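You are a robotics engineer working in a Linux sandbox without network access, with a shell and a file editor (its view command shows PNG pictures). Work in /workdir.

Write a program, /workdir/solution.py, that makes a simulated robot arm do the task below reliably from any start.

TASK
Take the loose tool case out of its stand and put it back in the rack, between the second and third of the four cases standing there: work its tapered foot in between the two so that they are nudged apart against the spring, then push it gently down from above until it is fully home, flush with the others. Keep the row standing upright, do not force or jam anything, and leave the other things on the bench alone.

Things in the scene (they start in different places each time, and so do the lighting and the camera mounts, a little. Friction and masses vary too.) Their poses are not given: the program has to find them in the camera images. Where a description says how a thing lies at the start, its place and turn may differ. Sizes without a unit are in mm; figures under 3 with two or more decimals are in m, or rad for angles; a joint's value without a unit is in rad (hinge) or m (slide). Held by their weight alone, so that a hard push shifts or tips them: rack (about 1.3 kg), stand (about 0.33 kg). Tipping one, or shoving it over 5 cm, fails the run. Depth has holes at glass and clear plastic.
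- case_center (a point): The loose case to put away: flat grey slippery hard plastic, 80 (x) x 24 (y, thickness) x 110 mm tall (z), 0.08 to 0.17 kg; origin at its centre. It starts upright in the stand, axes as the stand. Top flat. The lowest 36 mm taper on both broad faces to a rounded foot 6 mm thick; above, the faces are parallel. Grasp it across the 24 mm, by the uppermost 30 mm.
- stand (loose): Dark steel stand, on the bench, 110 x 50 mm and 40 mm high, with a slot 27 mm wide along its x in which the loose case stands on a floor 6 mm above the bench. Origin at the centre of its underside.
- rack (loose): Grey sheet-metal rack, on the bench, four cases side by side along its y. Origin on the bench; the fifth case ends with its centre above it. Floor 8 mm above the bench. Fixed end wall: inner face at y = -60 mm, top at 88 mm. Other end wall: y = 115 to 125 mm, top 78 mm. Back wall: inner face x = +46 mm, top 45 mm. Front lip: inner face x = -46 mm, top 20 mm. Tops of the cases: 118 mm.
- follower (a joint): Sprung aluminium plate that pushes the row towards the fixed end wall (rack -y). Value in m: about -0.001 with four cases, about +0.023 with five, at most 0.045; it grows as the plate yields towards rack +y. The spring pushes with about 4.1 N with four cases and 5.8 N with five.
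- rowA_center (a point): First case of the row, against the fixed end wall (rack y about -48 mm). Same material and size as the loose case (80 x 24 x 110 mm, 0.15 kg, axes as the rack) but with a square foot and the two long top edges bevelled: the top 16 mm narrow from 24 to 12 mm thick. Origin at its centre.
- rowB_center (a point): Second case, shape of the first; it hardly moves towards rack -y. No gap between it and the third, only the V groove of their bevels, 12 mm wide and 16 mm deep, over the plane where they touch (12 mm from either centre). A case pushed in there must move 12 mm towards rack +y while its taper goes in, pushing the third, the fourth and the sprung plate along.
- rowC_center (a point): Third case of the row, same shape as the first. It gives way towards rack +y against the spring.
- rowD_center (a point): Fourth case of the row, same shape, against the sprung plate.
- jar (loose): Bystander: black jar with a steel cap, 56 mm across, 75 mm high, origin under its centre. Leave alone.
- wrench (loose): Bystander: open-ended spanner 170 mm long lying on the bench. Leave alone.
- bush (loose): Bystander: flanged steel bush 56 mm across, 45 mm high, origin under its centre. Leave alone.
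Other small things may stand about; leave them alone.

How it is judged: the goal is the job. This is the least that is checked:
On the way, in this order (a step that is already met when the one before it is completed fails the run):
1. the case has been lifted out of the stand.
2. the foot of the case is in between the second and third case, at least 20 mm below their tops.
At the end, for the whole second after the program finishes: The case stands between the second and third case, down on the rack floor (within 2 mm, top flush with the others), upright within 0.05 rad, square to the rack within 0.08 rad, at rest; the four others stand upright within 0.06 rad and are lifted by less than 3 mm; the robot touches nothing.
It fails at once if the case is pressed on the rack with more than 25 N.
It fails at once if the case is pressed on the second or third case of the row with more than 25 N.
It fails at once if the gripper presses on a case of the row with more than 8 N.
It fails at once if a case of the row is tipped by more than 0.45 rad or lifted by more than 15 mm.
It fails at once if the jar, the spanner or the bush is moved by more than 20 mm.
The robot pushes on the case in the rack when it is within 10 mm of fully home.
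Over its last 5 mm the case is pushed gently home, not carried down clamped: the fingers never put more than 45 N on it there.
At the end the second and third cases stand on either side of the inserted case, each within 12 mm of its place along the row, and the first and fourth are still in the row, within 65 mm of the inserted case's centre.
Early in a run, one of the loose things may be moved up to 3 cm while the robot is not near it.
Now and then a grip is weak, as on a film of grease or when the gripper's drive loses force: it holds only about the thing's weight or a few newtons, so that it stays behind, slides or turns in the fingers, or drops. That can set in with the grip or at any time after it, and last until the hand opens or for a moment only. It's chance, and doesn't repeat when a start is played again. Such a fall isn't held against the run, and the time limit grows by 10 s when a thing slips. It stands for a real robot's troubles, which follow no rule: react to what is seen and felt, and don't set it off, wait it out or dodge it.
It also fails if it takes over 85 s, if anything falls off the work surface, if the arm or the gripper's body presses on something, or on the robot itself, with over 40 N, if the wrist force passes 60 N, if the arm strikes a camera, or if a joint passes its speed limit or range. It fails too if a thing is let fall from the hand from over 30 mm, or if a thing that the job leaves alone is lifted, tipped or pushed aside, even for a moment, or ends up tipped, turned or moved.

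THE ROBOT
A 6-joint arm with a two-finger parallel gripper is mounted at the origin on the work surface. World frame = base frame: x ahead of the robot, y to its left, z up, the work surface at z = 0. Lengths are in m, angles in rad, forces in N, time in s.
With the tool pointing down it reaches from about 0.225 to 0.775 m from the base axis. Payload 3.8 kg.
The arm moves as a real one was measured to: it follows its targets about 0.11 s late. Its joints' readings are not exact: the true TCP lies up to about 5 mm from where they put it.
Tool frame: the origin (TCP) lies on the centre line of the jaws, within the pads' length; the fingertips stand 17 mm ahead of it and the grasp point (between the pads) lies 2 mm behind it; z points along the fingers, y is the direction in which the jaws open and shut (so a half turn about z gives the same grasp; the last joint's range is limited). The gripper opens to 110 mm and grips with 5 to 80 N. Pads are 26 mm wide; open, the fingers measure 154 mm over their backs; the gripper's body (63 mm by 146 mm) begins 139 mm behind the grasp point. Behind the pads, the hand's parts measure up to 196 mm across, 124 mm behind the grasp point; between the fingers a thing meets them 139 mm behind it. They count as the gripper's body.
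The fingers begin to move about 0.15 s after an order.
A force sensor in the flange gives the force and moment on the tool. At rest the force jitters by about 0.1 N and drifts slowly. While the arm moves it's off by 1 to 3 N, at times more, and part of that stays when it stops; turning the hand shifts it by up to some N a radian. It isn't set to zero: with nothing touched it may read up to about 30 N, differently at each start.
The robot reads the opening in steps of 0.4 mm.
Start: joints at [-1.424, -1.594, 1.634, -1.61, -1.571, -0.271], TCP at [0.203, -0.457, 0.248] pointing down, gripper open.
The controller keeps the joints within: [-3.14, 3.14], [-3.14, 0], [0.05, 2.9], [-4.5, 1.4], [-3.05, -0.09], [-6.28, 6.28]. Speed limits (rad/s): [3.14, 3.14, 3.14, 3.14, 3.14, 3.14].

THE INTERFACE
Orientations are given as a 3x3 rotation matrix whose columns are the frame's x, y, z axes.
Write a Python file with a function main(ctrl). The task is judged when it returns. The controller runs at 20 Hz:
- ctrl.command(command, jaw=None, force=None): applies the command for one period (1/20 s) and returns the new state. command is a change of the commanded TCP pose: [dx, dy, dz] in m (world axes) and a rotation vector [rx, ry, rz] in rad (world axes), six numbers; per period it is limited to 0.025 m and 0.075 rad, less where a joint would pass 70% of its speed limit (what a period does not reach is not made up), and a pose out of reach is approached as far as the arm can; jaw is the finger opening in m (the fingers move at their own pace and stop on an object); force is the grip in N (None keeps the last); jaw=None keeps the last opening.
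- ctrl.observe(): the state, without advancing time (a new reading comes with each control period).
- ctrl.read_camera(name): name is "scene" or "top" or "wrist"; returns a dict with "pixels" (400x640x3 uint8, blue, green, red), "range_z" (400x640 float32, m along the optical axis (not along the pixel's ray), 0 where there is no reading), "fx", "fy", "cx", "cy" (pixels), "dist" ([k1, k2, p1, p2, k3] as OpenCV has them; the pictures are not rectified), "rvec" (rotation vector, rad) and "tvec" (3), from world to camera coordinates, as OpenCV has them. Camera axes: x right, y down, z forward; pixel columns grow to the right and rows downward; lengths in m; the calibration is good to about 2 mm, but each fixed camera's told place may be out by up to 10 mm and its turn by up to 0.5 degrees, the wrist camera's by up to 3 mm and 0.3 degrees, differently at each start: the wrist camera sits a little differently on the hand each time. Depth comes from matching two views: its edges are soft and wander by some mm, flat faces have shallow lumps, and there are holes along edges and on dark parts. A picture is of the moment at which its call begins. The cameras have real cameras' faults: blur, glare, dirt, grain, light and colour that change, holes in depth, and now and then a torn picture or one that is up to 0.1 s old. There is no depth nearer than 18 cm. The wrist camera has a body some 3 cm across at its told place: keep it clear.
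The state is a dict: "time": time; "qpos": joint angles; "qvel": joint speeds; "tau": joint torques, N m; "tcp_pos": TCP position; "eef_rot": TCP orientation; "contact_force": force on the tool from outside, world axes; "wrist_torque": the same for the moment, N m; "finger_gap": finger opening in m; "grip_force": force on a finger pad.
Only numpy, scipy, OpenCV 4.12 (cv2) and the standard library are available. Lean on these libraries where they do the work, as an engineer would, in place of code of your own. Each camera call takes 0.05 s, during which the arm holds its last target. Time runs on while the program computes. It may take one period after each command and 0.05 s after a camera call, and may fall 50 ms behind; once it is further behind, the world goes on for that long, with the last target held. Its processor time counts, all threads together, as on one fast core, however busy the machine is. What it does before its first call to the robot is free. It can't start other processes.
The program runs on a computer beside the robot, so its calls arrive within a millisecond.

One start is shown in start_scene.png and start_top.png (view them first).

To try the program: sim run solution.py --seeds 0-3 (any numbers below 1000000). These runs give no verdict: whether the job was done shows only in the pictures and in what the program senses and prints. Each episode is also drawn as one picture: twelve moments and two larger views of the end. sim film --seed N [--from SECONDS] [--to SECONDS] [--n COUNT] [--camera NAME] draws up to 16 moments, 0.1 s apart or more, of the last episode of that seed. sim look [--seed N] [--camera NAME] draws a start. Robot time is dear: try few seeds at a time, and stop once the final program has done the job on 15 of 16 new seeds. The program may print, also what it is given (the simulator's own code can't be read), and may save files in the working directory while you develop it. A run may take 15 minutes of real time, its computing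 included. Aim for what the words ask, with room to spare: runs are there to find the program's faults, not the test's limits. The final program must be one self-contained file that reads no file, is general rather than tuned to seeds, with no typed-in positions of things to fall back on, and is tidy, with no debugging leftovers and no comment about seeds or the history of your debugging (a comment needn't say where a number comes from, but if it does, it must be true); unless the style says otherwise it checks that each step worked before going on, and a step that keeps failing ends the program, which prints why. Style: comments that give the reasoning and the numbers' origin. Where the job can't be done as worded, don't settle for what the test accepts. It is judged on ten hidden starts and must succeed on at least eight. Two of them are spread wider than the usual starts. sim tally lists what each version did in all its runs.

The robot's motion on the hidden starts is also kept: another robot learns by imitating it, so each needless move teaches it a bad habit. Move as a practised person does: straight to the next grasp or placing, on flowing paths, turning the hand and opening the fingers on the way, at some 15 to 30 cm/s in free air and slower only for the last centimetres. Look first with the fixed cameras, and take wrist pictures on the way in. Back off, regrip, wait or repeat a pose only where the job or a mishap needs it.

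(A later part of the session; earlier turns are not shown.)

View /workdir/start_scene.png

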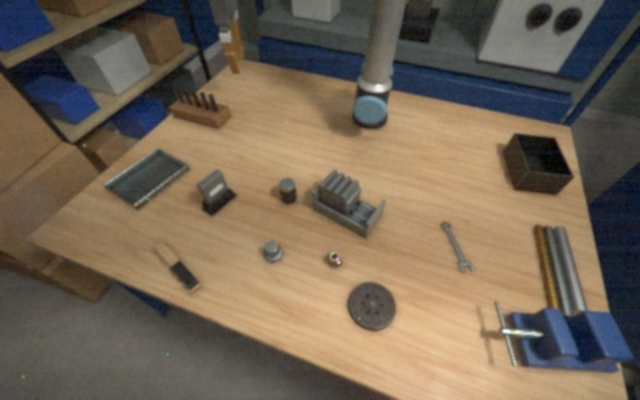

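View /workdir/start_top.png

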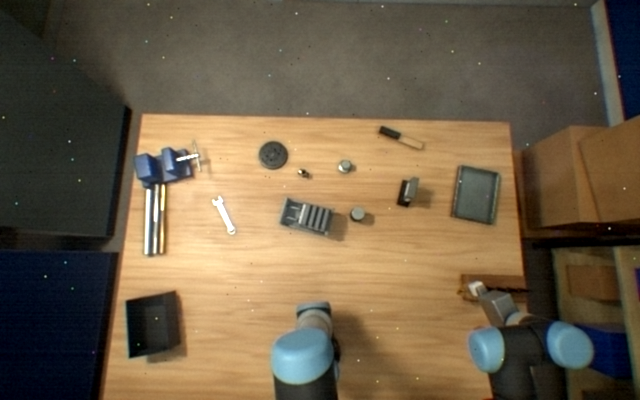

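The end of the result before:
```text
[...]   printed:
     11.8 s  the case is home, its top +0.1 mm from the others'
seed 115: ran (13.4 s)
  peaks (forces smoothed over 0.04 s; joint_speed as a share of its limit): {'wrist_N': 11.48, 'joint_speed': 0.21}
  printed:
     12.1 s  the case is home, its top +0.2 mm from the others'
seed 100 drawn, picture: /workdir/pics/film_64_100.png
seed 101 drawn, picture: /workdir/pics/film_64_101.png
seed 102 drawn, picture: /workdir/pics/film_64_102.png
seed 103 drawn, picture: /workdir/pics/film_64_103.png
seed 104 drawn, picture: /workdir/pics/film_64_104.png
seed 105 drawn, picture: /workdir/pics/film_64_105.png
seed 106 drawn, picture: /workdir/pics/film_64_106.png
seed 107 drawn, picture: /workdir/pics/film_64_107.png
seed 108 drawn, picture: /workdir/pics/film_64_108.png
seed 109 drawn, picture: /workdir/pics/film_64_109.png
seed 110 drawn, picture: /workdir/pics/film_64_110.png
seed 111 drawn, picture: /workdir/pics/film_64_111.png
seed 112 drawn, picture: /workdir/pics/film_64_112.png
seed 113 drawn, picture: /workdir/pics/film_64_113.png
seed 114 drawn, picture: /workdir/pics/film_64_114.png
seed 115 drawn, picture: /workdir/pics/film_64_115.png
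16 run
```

```bash
cd /workdir; python3 -c "
import cv2,numpy as np
I=[cv2.imread(f'pics/film_64_{s}.png') for s in range(100,116)]
A=[cv2.resize(i[790:1000,80:400],None,fx=1.2,fy=1.2) for i in I]
cv2.imwrite('dev/a.png',np.vstack([np.hstack(A[k:k+4]) for k in range(0,16,4)]))
B=[np.vstack([i[70:190,60:250],i[520:640,960:1150]]) for i in I]
B=[cv2.resize(b,None,fx=1.9,fy=1.9,interpolation=2) for b in B]
cv2.imwrite('dev/b.png',np.vstack([np.hstack(B[k:k+4]) for k in range(0,16,4)]))
"; sim tally solution.py | tail -15; sed -n 1,60p solution.py | head -5; grep -c '^$' solution.py
```

View /workdir/dev/a.png

View /workdir/dev/b.png

```text
versions 1-3: 13 runs
version 4, dev/x.py: 1 runs, on seeds 1; peak wrist force 12 N, highest fall 0 mm, largest shift of a thing to be left alone 0 mm
version 5, dev/x.py: 10 runs, on seeds 2-11; peak wrist force 14 N, highest fall 1 mm, largest shift of a thing to be left alone 0 mm
version 6, dev/x.py: 3 runs, on seeds 12-14; peak wrist force 3 N, highest fall 102 mm, largest shift of a thing to be left alone 2 mm
version 7, dev/x.py: 3 runs, on seeds 12-14; peak wrist force 17 N, highest fall 102 mm, largest shift of a thing to be left alone 2 mm
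version 8, dev/x.py: 3 runs, on seeds 13-15; peak wrist force 30 N, highest fall 107 mm, largest shift of a thing to be left alone 0 mm
version 9, dev/x.py: 2 runs, on seeds 16-17; peak wrist force 11 N, highest fall 0 mm, largest shift of a thing to be left alone 0 mm
version 10, dev/x.py: 1 runs, on seeds 18; peak wrist force 12 N, highest fall 11 mm, largest shift of a thing to be left alone 0 mm
version 11, dev/x.py: 2 runs, on seeds 19-20; peak wrist force 14 N, highest fall 11 mm, largest shift of a thing to be left alone 0 mm
version 12, dev/x.py: 4 runs, on seeds 21-24; peak wrist force 13 N, highest fall 71 mm, largest shift of a thing to be left alone 1 mm
version 13, dev/x.py: 2 runs, on seeds 23-24; peak wrist force 22 N, highest fall 59 mm, largest shift of a thing to be left alone 0 mm
version 14, dev/x.py: 4 runs, on seeds 25-28; peak wrist force 12 N, highest fall 1 mm, largest shift of a thing to be left alone 0 mm
version 15, solution.py as it stands: 16 runs, on seeds 100-115; peak wrist force 16 N, highest fall 1 mm, largest shift of a thing to be left alone 0 mm
"""Take the loose tool case from its stand and put it into the middle of the sprung row.

The fixed cameras (good to 1-2 cm) say where to go; wrist pictures taken on the way in give
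the millimetres. The rack and the held case are measured by the same camera from nearly the
same place, so the errors of its mount and of the joint readings largely cancel. Only depth is
173
```

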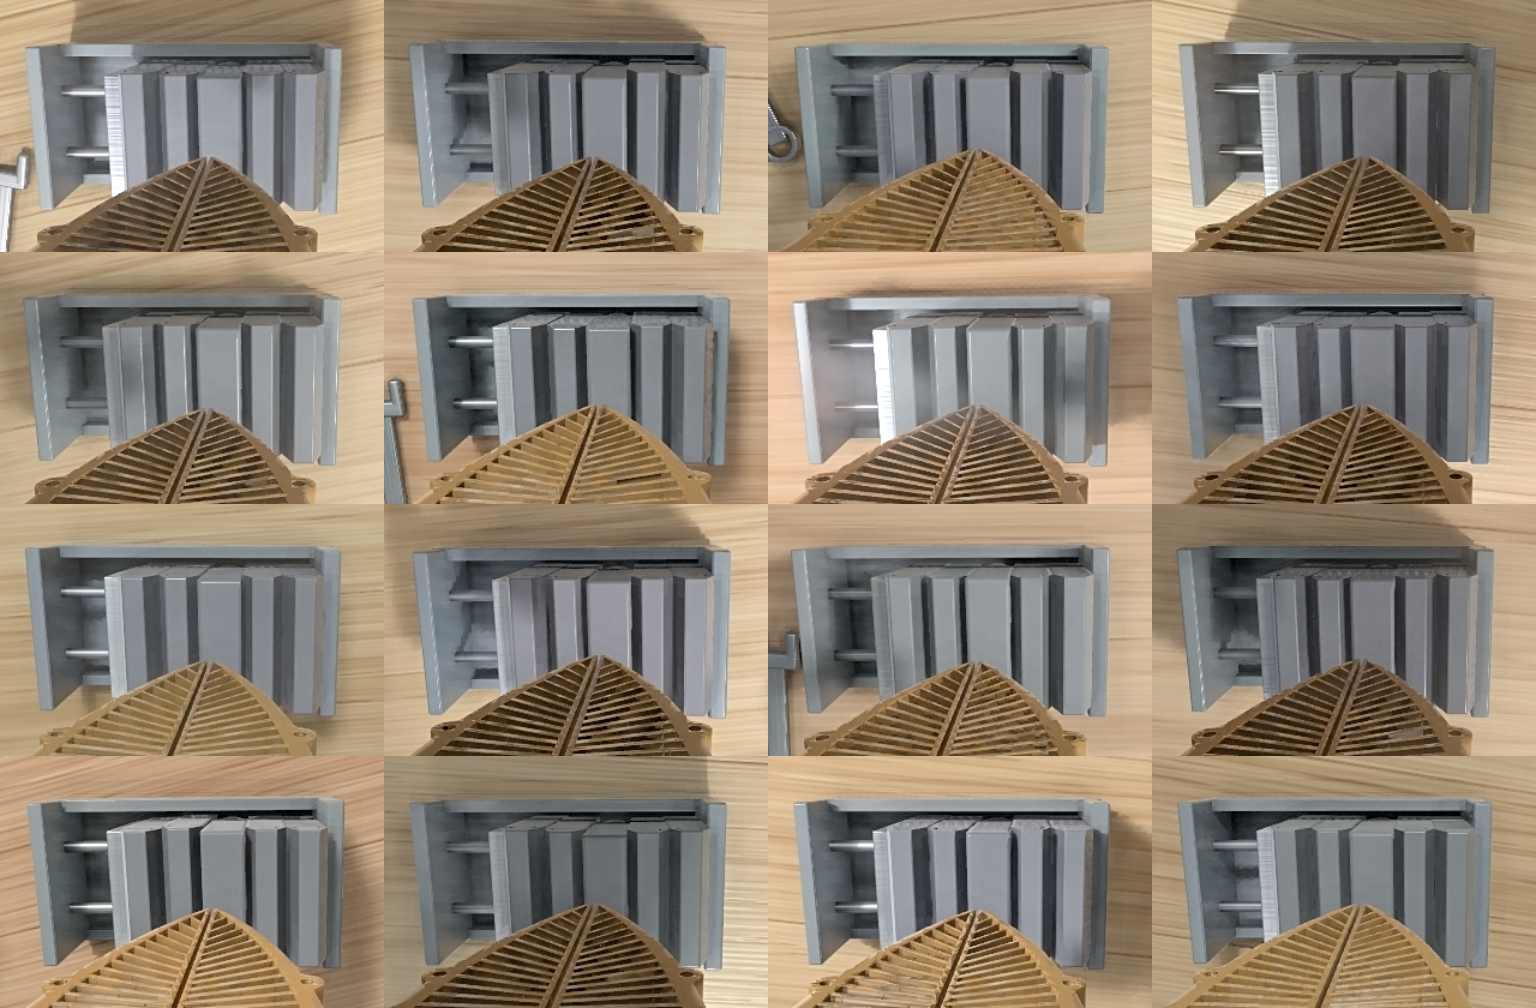

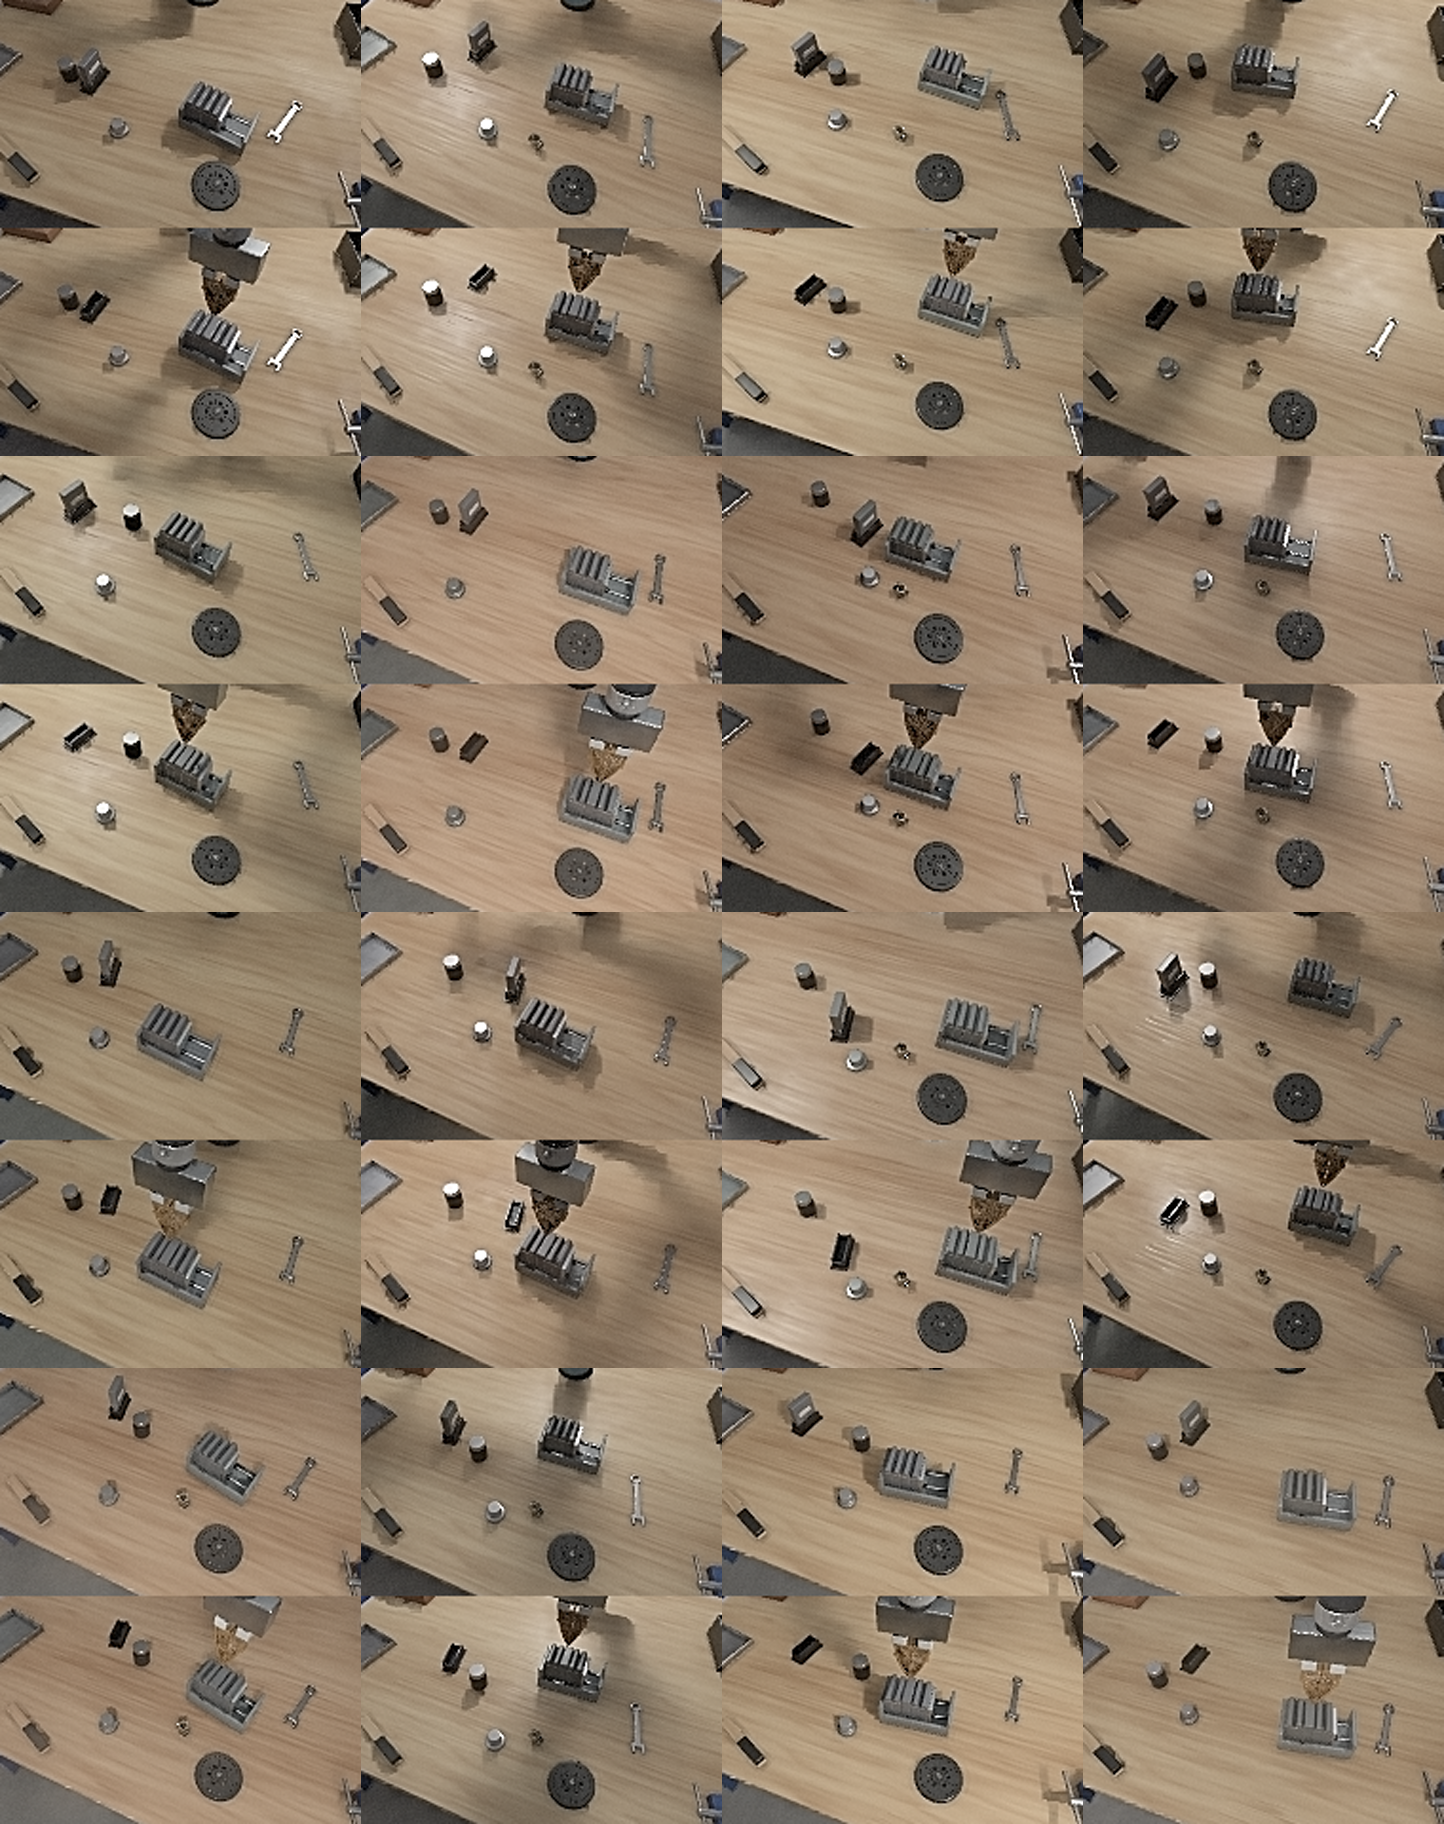

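```bash
cd /workdir/dev; python3 -c "
import pickle,numpy as np
R=[]
for r in [1,2,3,4,5,6,7,8,9,10,11,17,18,19,20,21,22,23,24,25,28,29,31,32,33,34,35]:
  log,_=pickle.load(open(f'r{r}.pkl','rb'));L=[l[3] for l in log if l[1]==0.002 or l is log[-1]]
  i=[k for k,l in enumerate(log) if l[1]==0.002][0];F=np.array([l[3]['contact_force'][2] for l in log[i:]])
  R.append((round(float(np.hypot(*L[0]['tcp_pos'][:2])),2),round(float(F.max()-F[4:8].mean()),1),r>11))
print(sorted(R))"; cd ..; (cat solution.py dev/fault.py | sed '/^# ---- development only/,$d'; cat dev/rec.py dev/fault.py; echo "
_last=[0]
def TRIGGER(d,st):
    y=d[1]; slow=0<y-_last[0]<0.009; _last[0]=y
    return y>0.15 and slow and d[2]>0.12 and abs(st['qvel'][0])>0.15
HOLD=6") > dev/x.py; sim run dev/x.py --seeds 24; (cat solution.py dev/rec.py dev/fault.py; echo "TRIGGER=lambda d,st: np.hypot(d[0],d[1])>0.02; HOLD=6") > dev/x.py; sim run dev/x.py --seeds 30-31
```

```text
[(0.48, 10.3, True), (0.48, 11.6, True), (0.48, 13.1, True), (0.49, 11.1, False), (0.49, 14.1, False), (0.52, 12.5, True), (0.52, 12.6, True), (0.53, 12.7, False), (0.54, 11.6, False), (0.54, 14.3, True), (0.56, 11.7, False), (0.59, 10.4, True), (0.59, 10.8, True), (0.59, 12.8, False), (0.6, 10.3, True), (0.6, 11.3, True), (0.6, 12.6, True), (0.61, 11.2, False), (0.61, 11.3, True), (0.61, 11.7, False), (0.61, 12.1, False), (0.61, 12.6, False), (0.64, 10.1, True), (0.65, 11.0, True), (0.65, 12.7, False), (0.66, 11.3, True), (0.68, 10.0, True)]
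seed 24: ran (47.33 s, 0.33 s of it while the program computed)
  peaks (forces smoothed over 0.04 s; joint_speed as a share of its limit): {'wrist_N': 16.15, 'joint_speed': 0.26}
  printed:
      5.1 s  the case has slipped out of the fingers; looking for it
      7.0 s  the case cannot be raised as it lies; laying it in the open
     20.6 s  the case has toppled; standing it up in the stand
     46.0 s  the case is home, its top -0.1 mm from the others'
    saved 36
seed 24 drawn, picture: /workdir/pics/film_65_24.png
1 run
seed 30: ran (57.78 s, 0.53 s of it while the program computed)
  peaks (forces smoothed over 0.04 s; joint_speed as a share of its limit): {'wrist_N': 13.11, 'joint_speed': 0.38}
  printed:
      5.0 s  the case has slipped out of the fingers; looking for it
      7.1 s  the case cannot be raised as it lies; laying it in the open
     18.5 s  the case cannot be raised as it lies; laying it in the open
     30.0 s  the case has toppled; standing it up in the stand
     56.4 s  the case is home, its top -0.1 mm from the others'
    saved 38
seed 31: ran (32.02 s, 0.17 s of it while the program computed)
  peaks (forces smoothed over 0.04 s; joint_speed as a share of its limit): {'wrist_N': 14.86, 'joint_speed': 0.32}
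  printed:
      4.7 s  the case has slipped out of the fingers; looking for it
      6.5 s  the case has toppled; standing it up in the stand
     30.7 s  the case is home, its top -0.1 mm from the others'
    saved 37
seed 30 drawn, picture: /workdir/pics/film_67_30.png
seed 31 drawn, picture: /workdir/pics/film_67_31.png
2 run
```

```bash
cd /workdir; sim tally | tail -3; rm -rf dev __pycache__; grep -nE "open\(|seed|pickle|import " solution.py; ls
```

```text
version 15, solution.py as it stands: 16 runs, on seeds 100-115; peak wrist force 16 N, highest fall 1 mm, largest shift of a thing to be left alone 0 mm
version 16, dev/x.py: 1 runs, on seeds 24; peak wrist force 16 N, highest fall 90 mm, largest shift of a thing to be left alone 0 mm
version 17, dev/x.py: 2 runs, on seeds 30-31; peak wrist force 15 N, highest fall 101 mm, largest shift of a thing to be left alone 14 mm
15:import itertools
16:from collections import namedtuple
18:import cv2
19:import numpy as np
20:from scipy.ndimage import map_coordinates
21:from scipy.spatial.transform import Rotation
pics
solution.py
start_scene.png
start_top.png
```

```bash
cd /workdir; sim film --seed 30 --from 4.3 --to 7.3 --n 16; sim film --seed 31 --from 4.0 --to 7.0 --n 16
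```

View /workdir/pics/film_67_30.png

View /workdir/pics/film_67_31.png

```text
picture: /workdir/pics/part_3_30.png
picture: /workdir/pics/part_4_31.png
```

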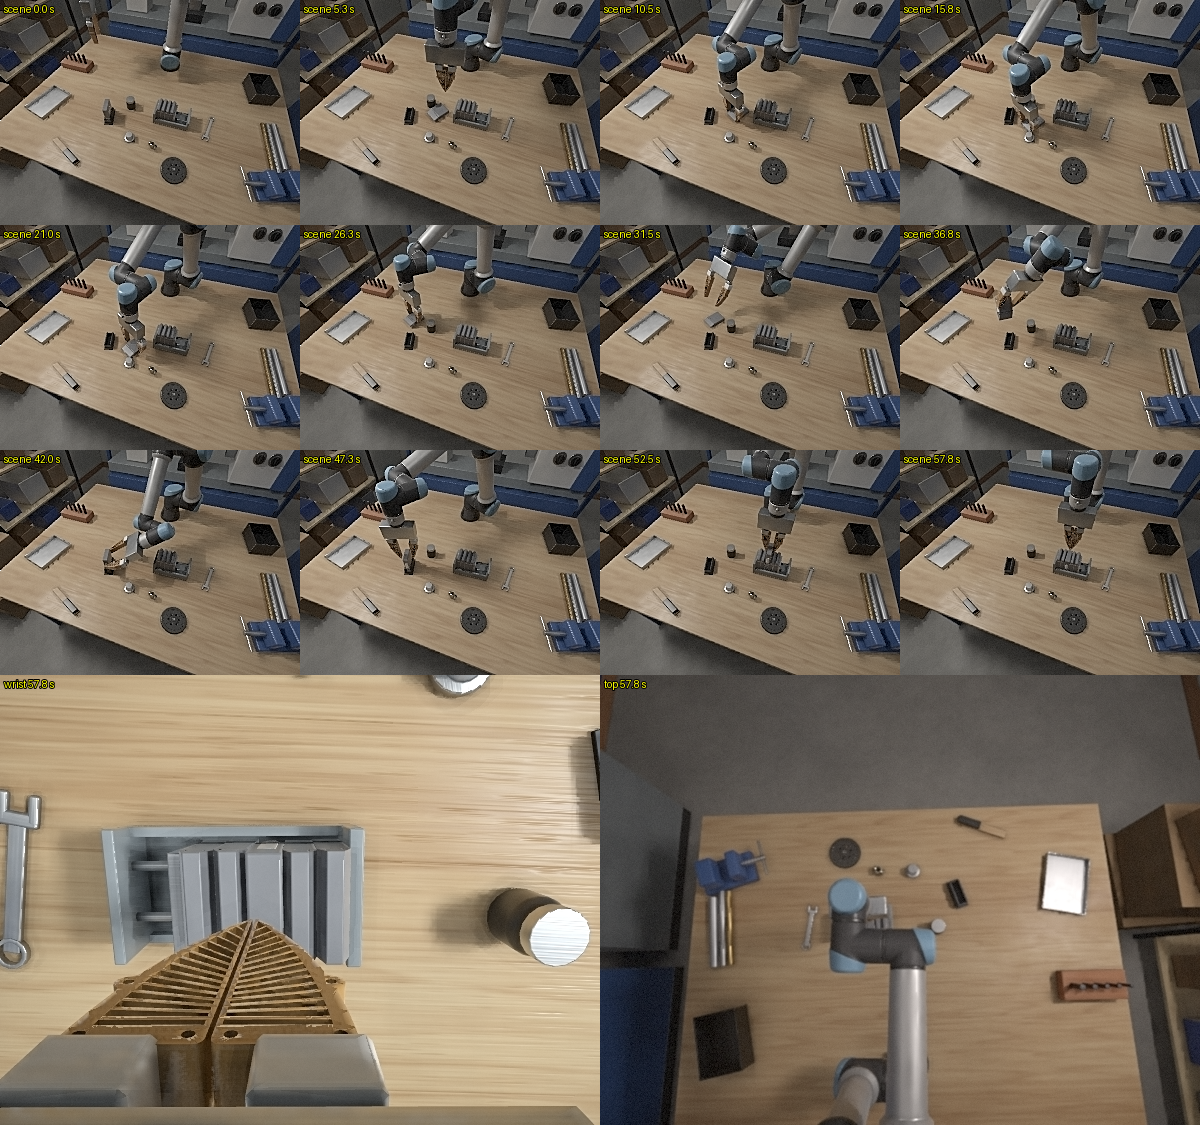

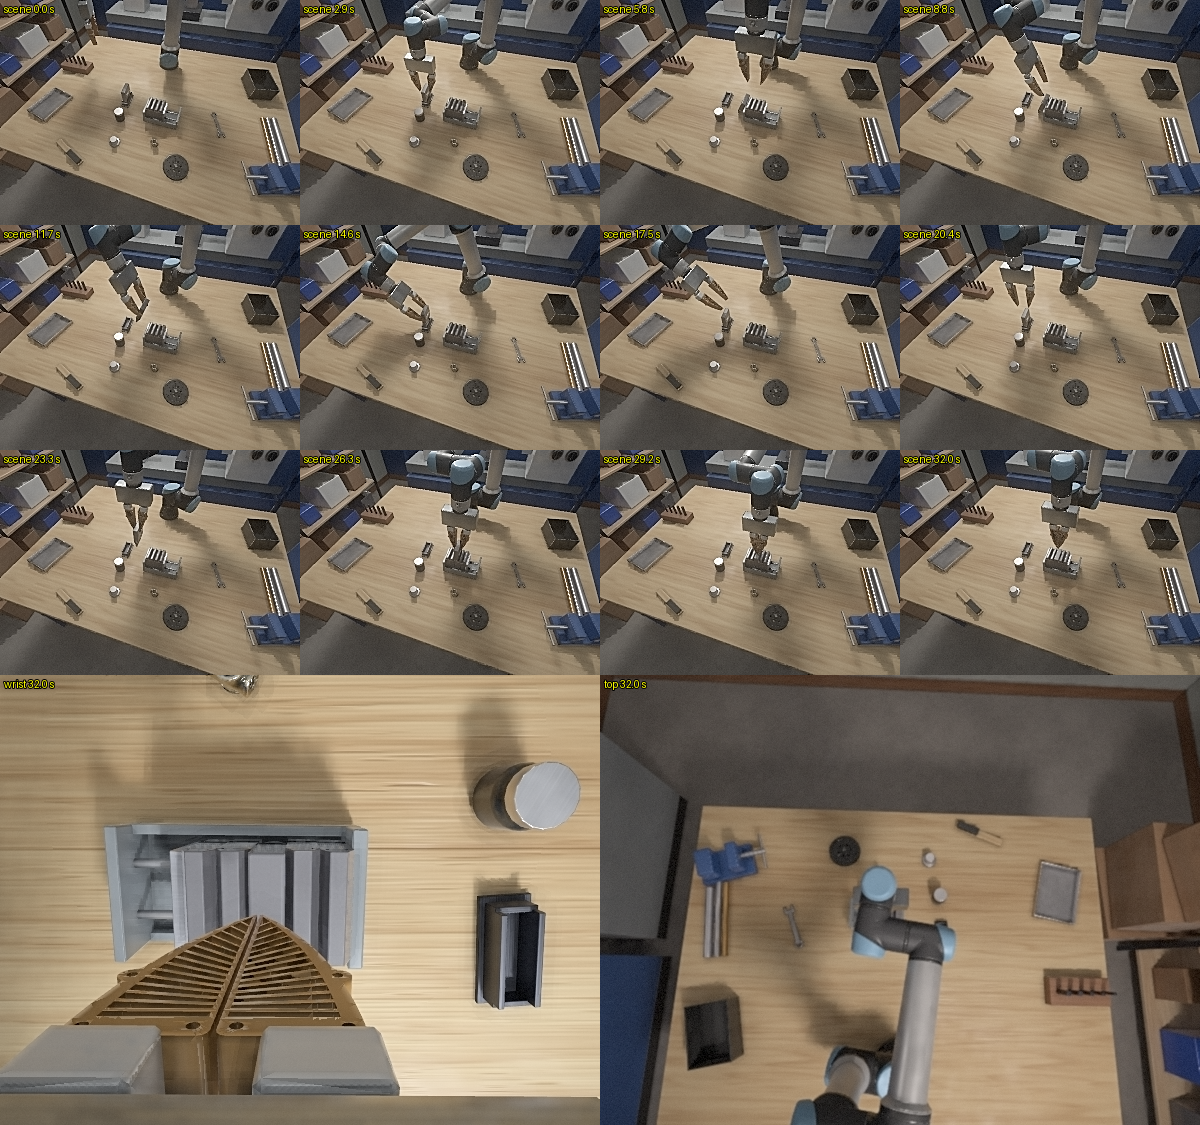

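```bash
cd /workdir; python3 -c "
import cv2,numpy as np
i=cv2.imread('pics/part_3_30.png');f=cv2.imread('pics/film_67_30.png')
T=[im[r*225+80:r*225+135,c*300+100:c*300+160] for im,R in((i,4),(f,3)) for r in range(R) for c in range(4)]
T=[cv2.resize(t,None,fx=3.6,fy=3.6,interpolation=2) for t in T]
for t in T: cv2.drawMarker(t,(112,85),(0,0,255),0,8)
cv2.imwrite('pics/z.png',np.vstack([np.hstack(T[k:k+7]) for k in range(0,28,7)]))"
```

View /workdir/pics/z.png

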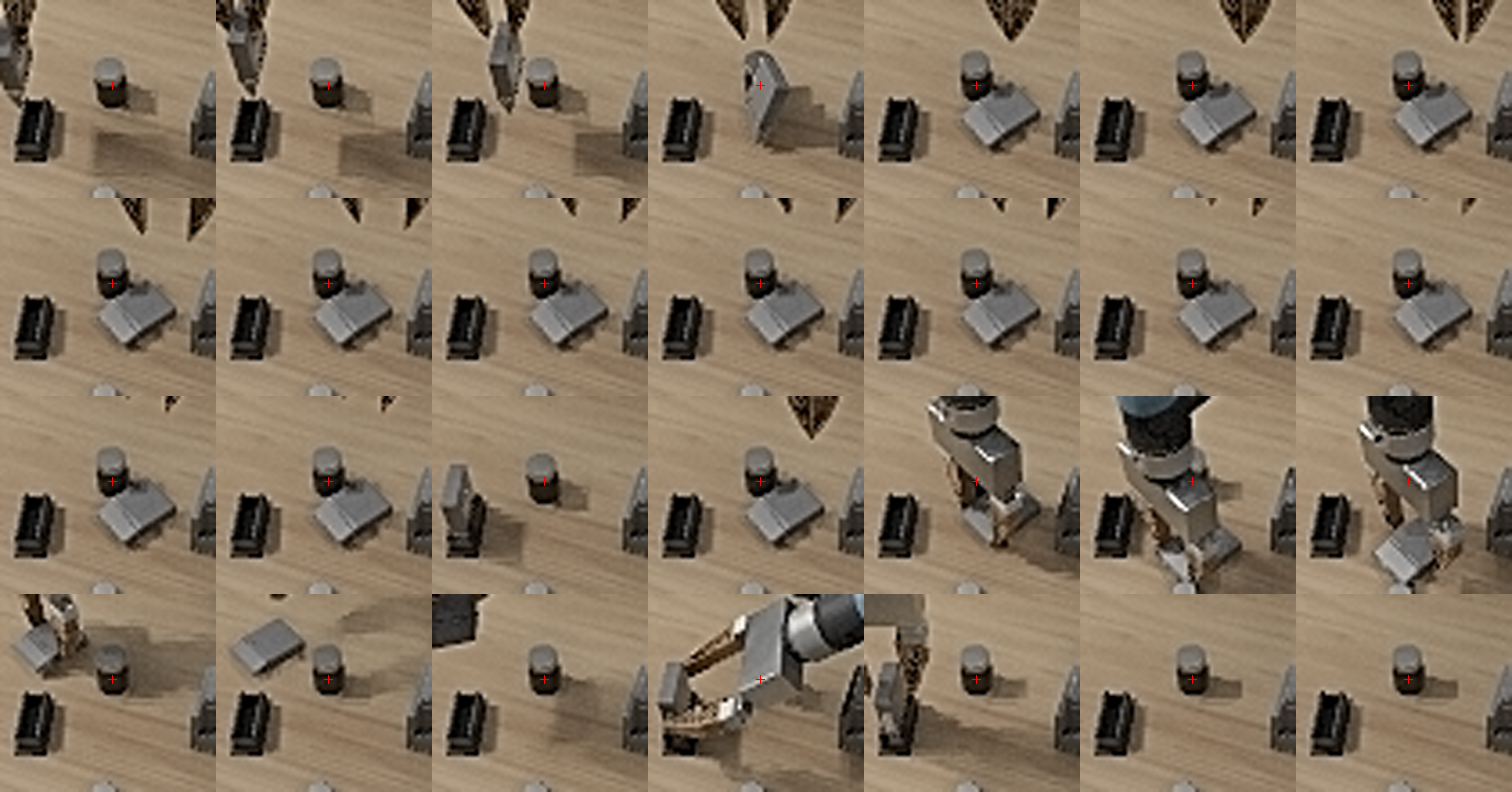

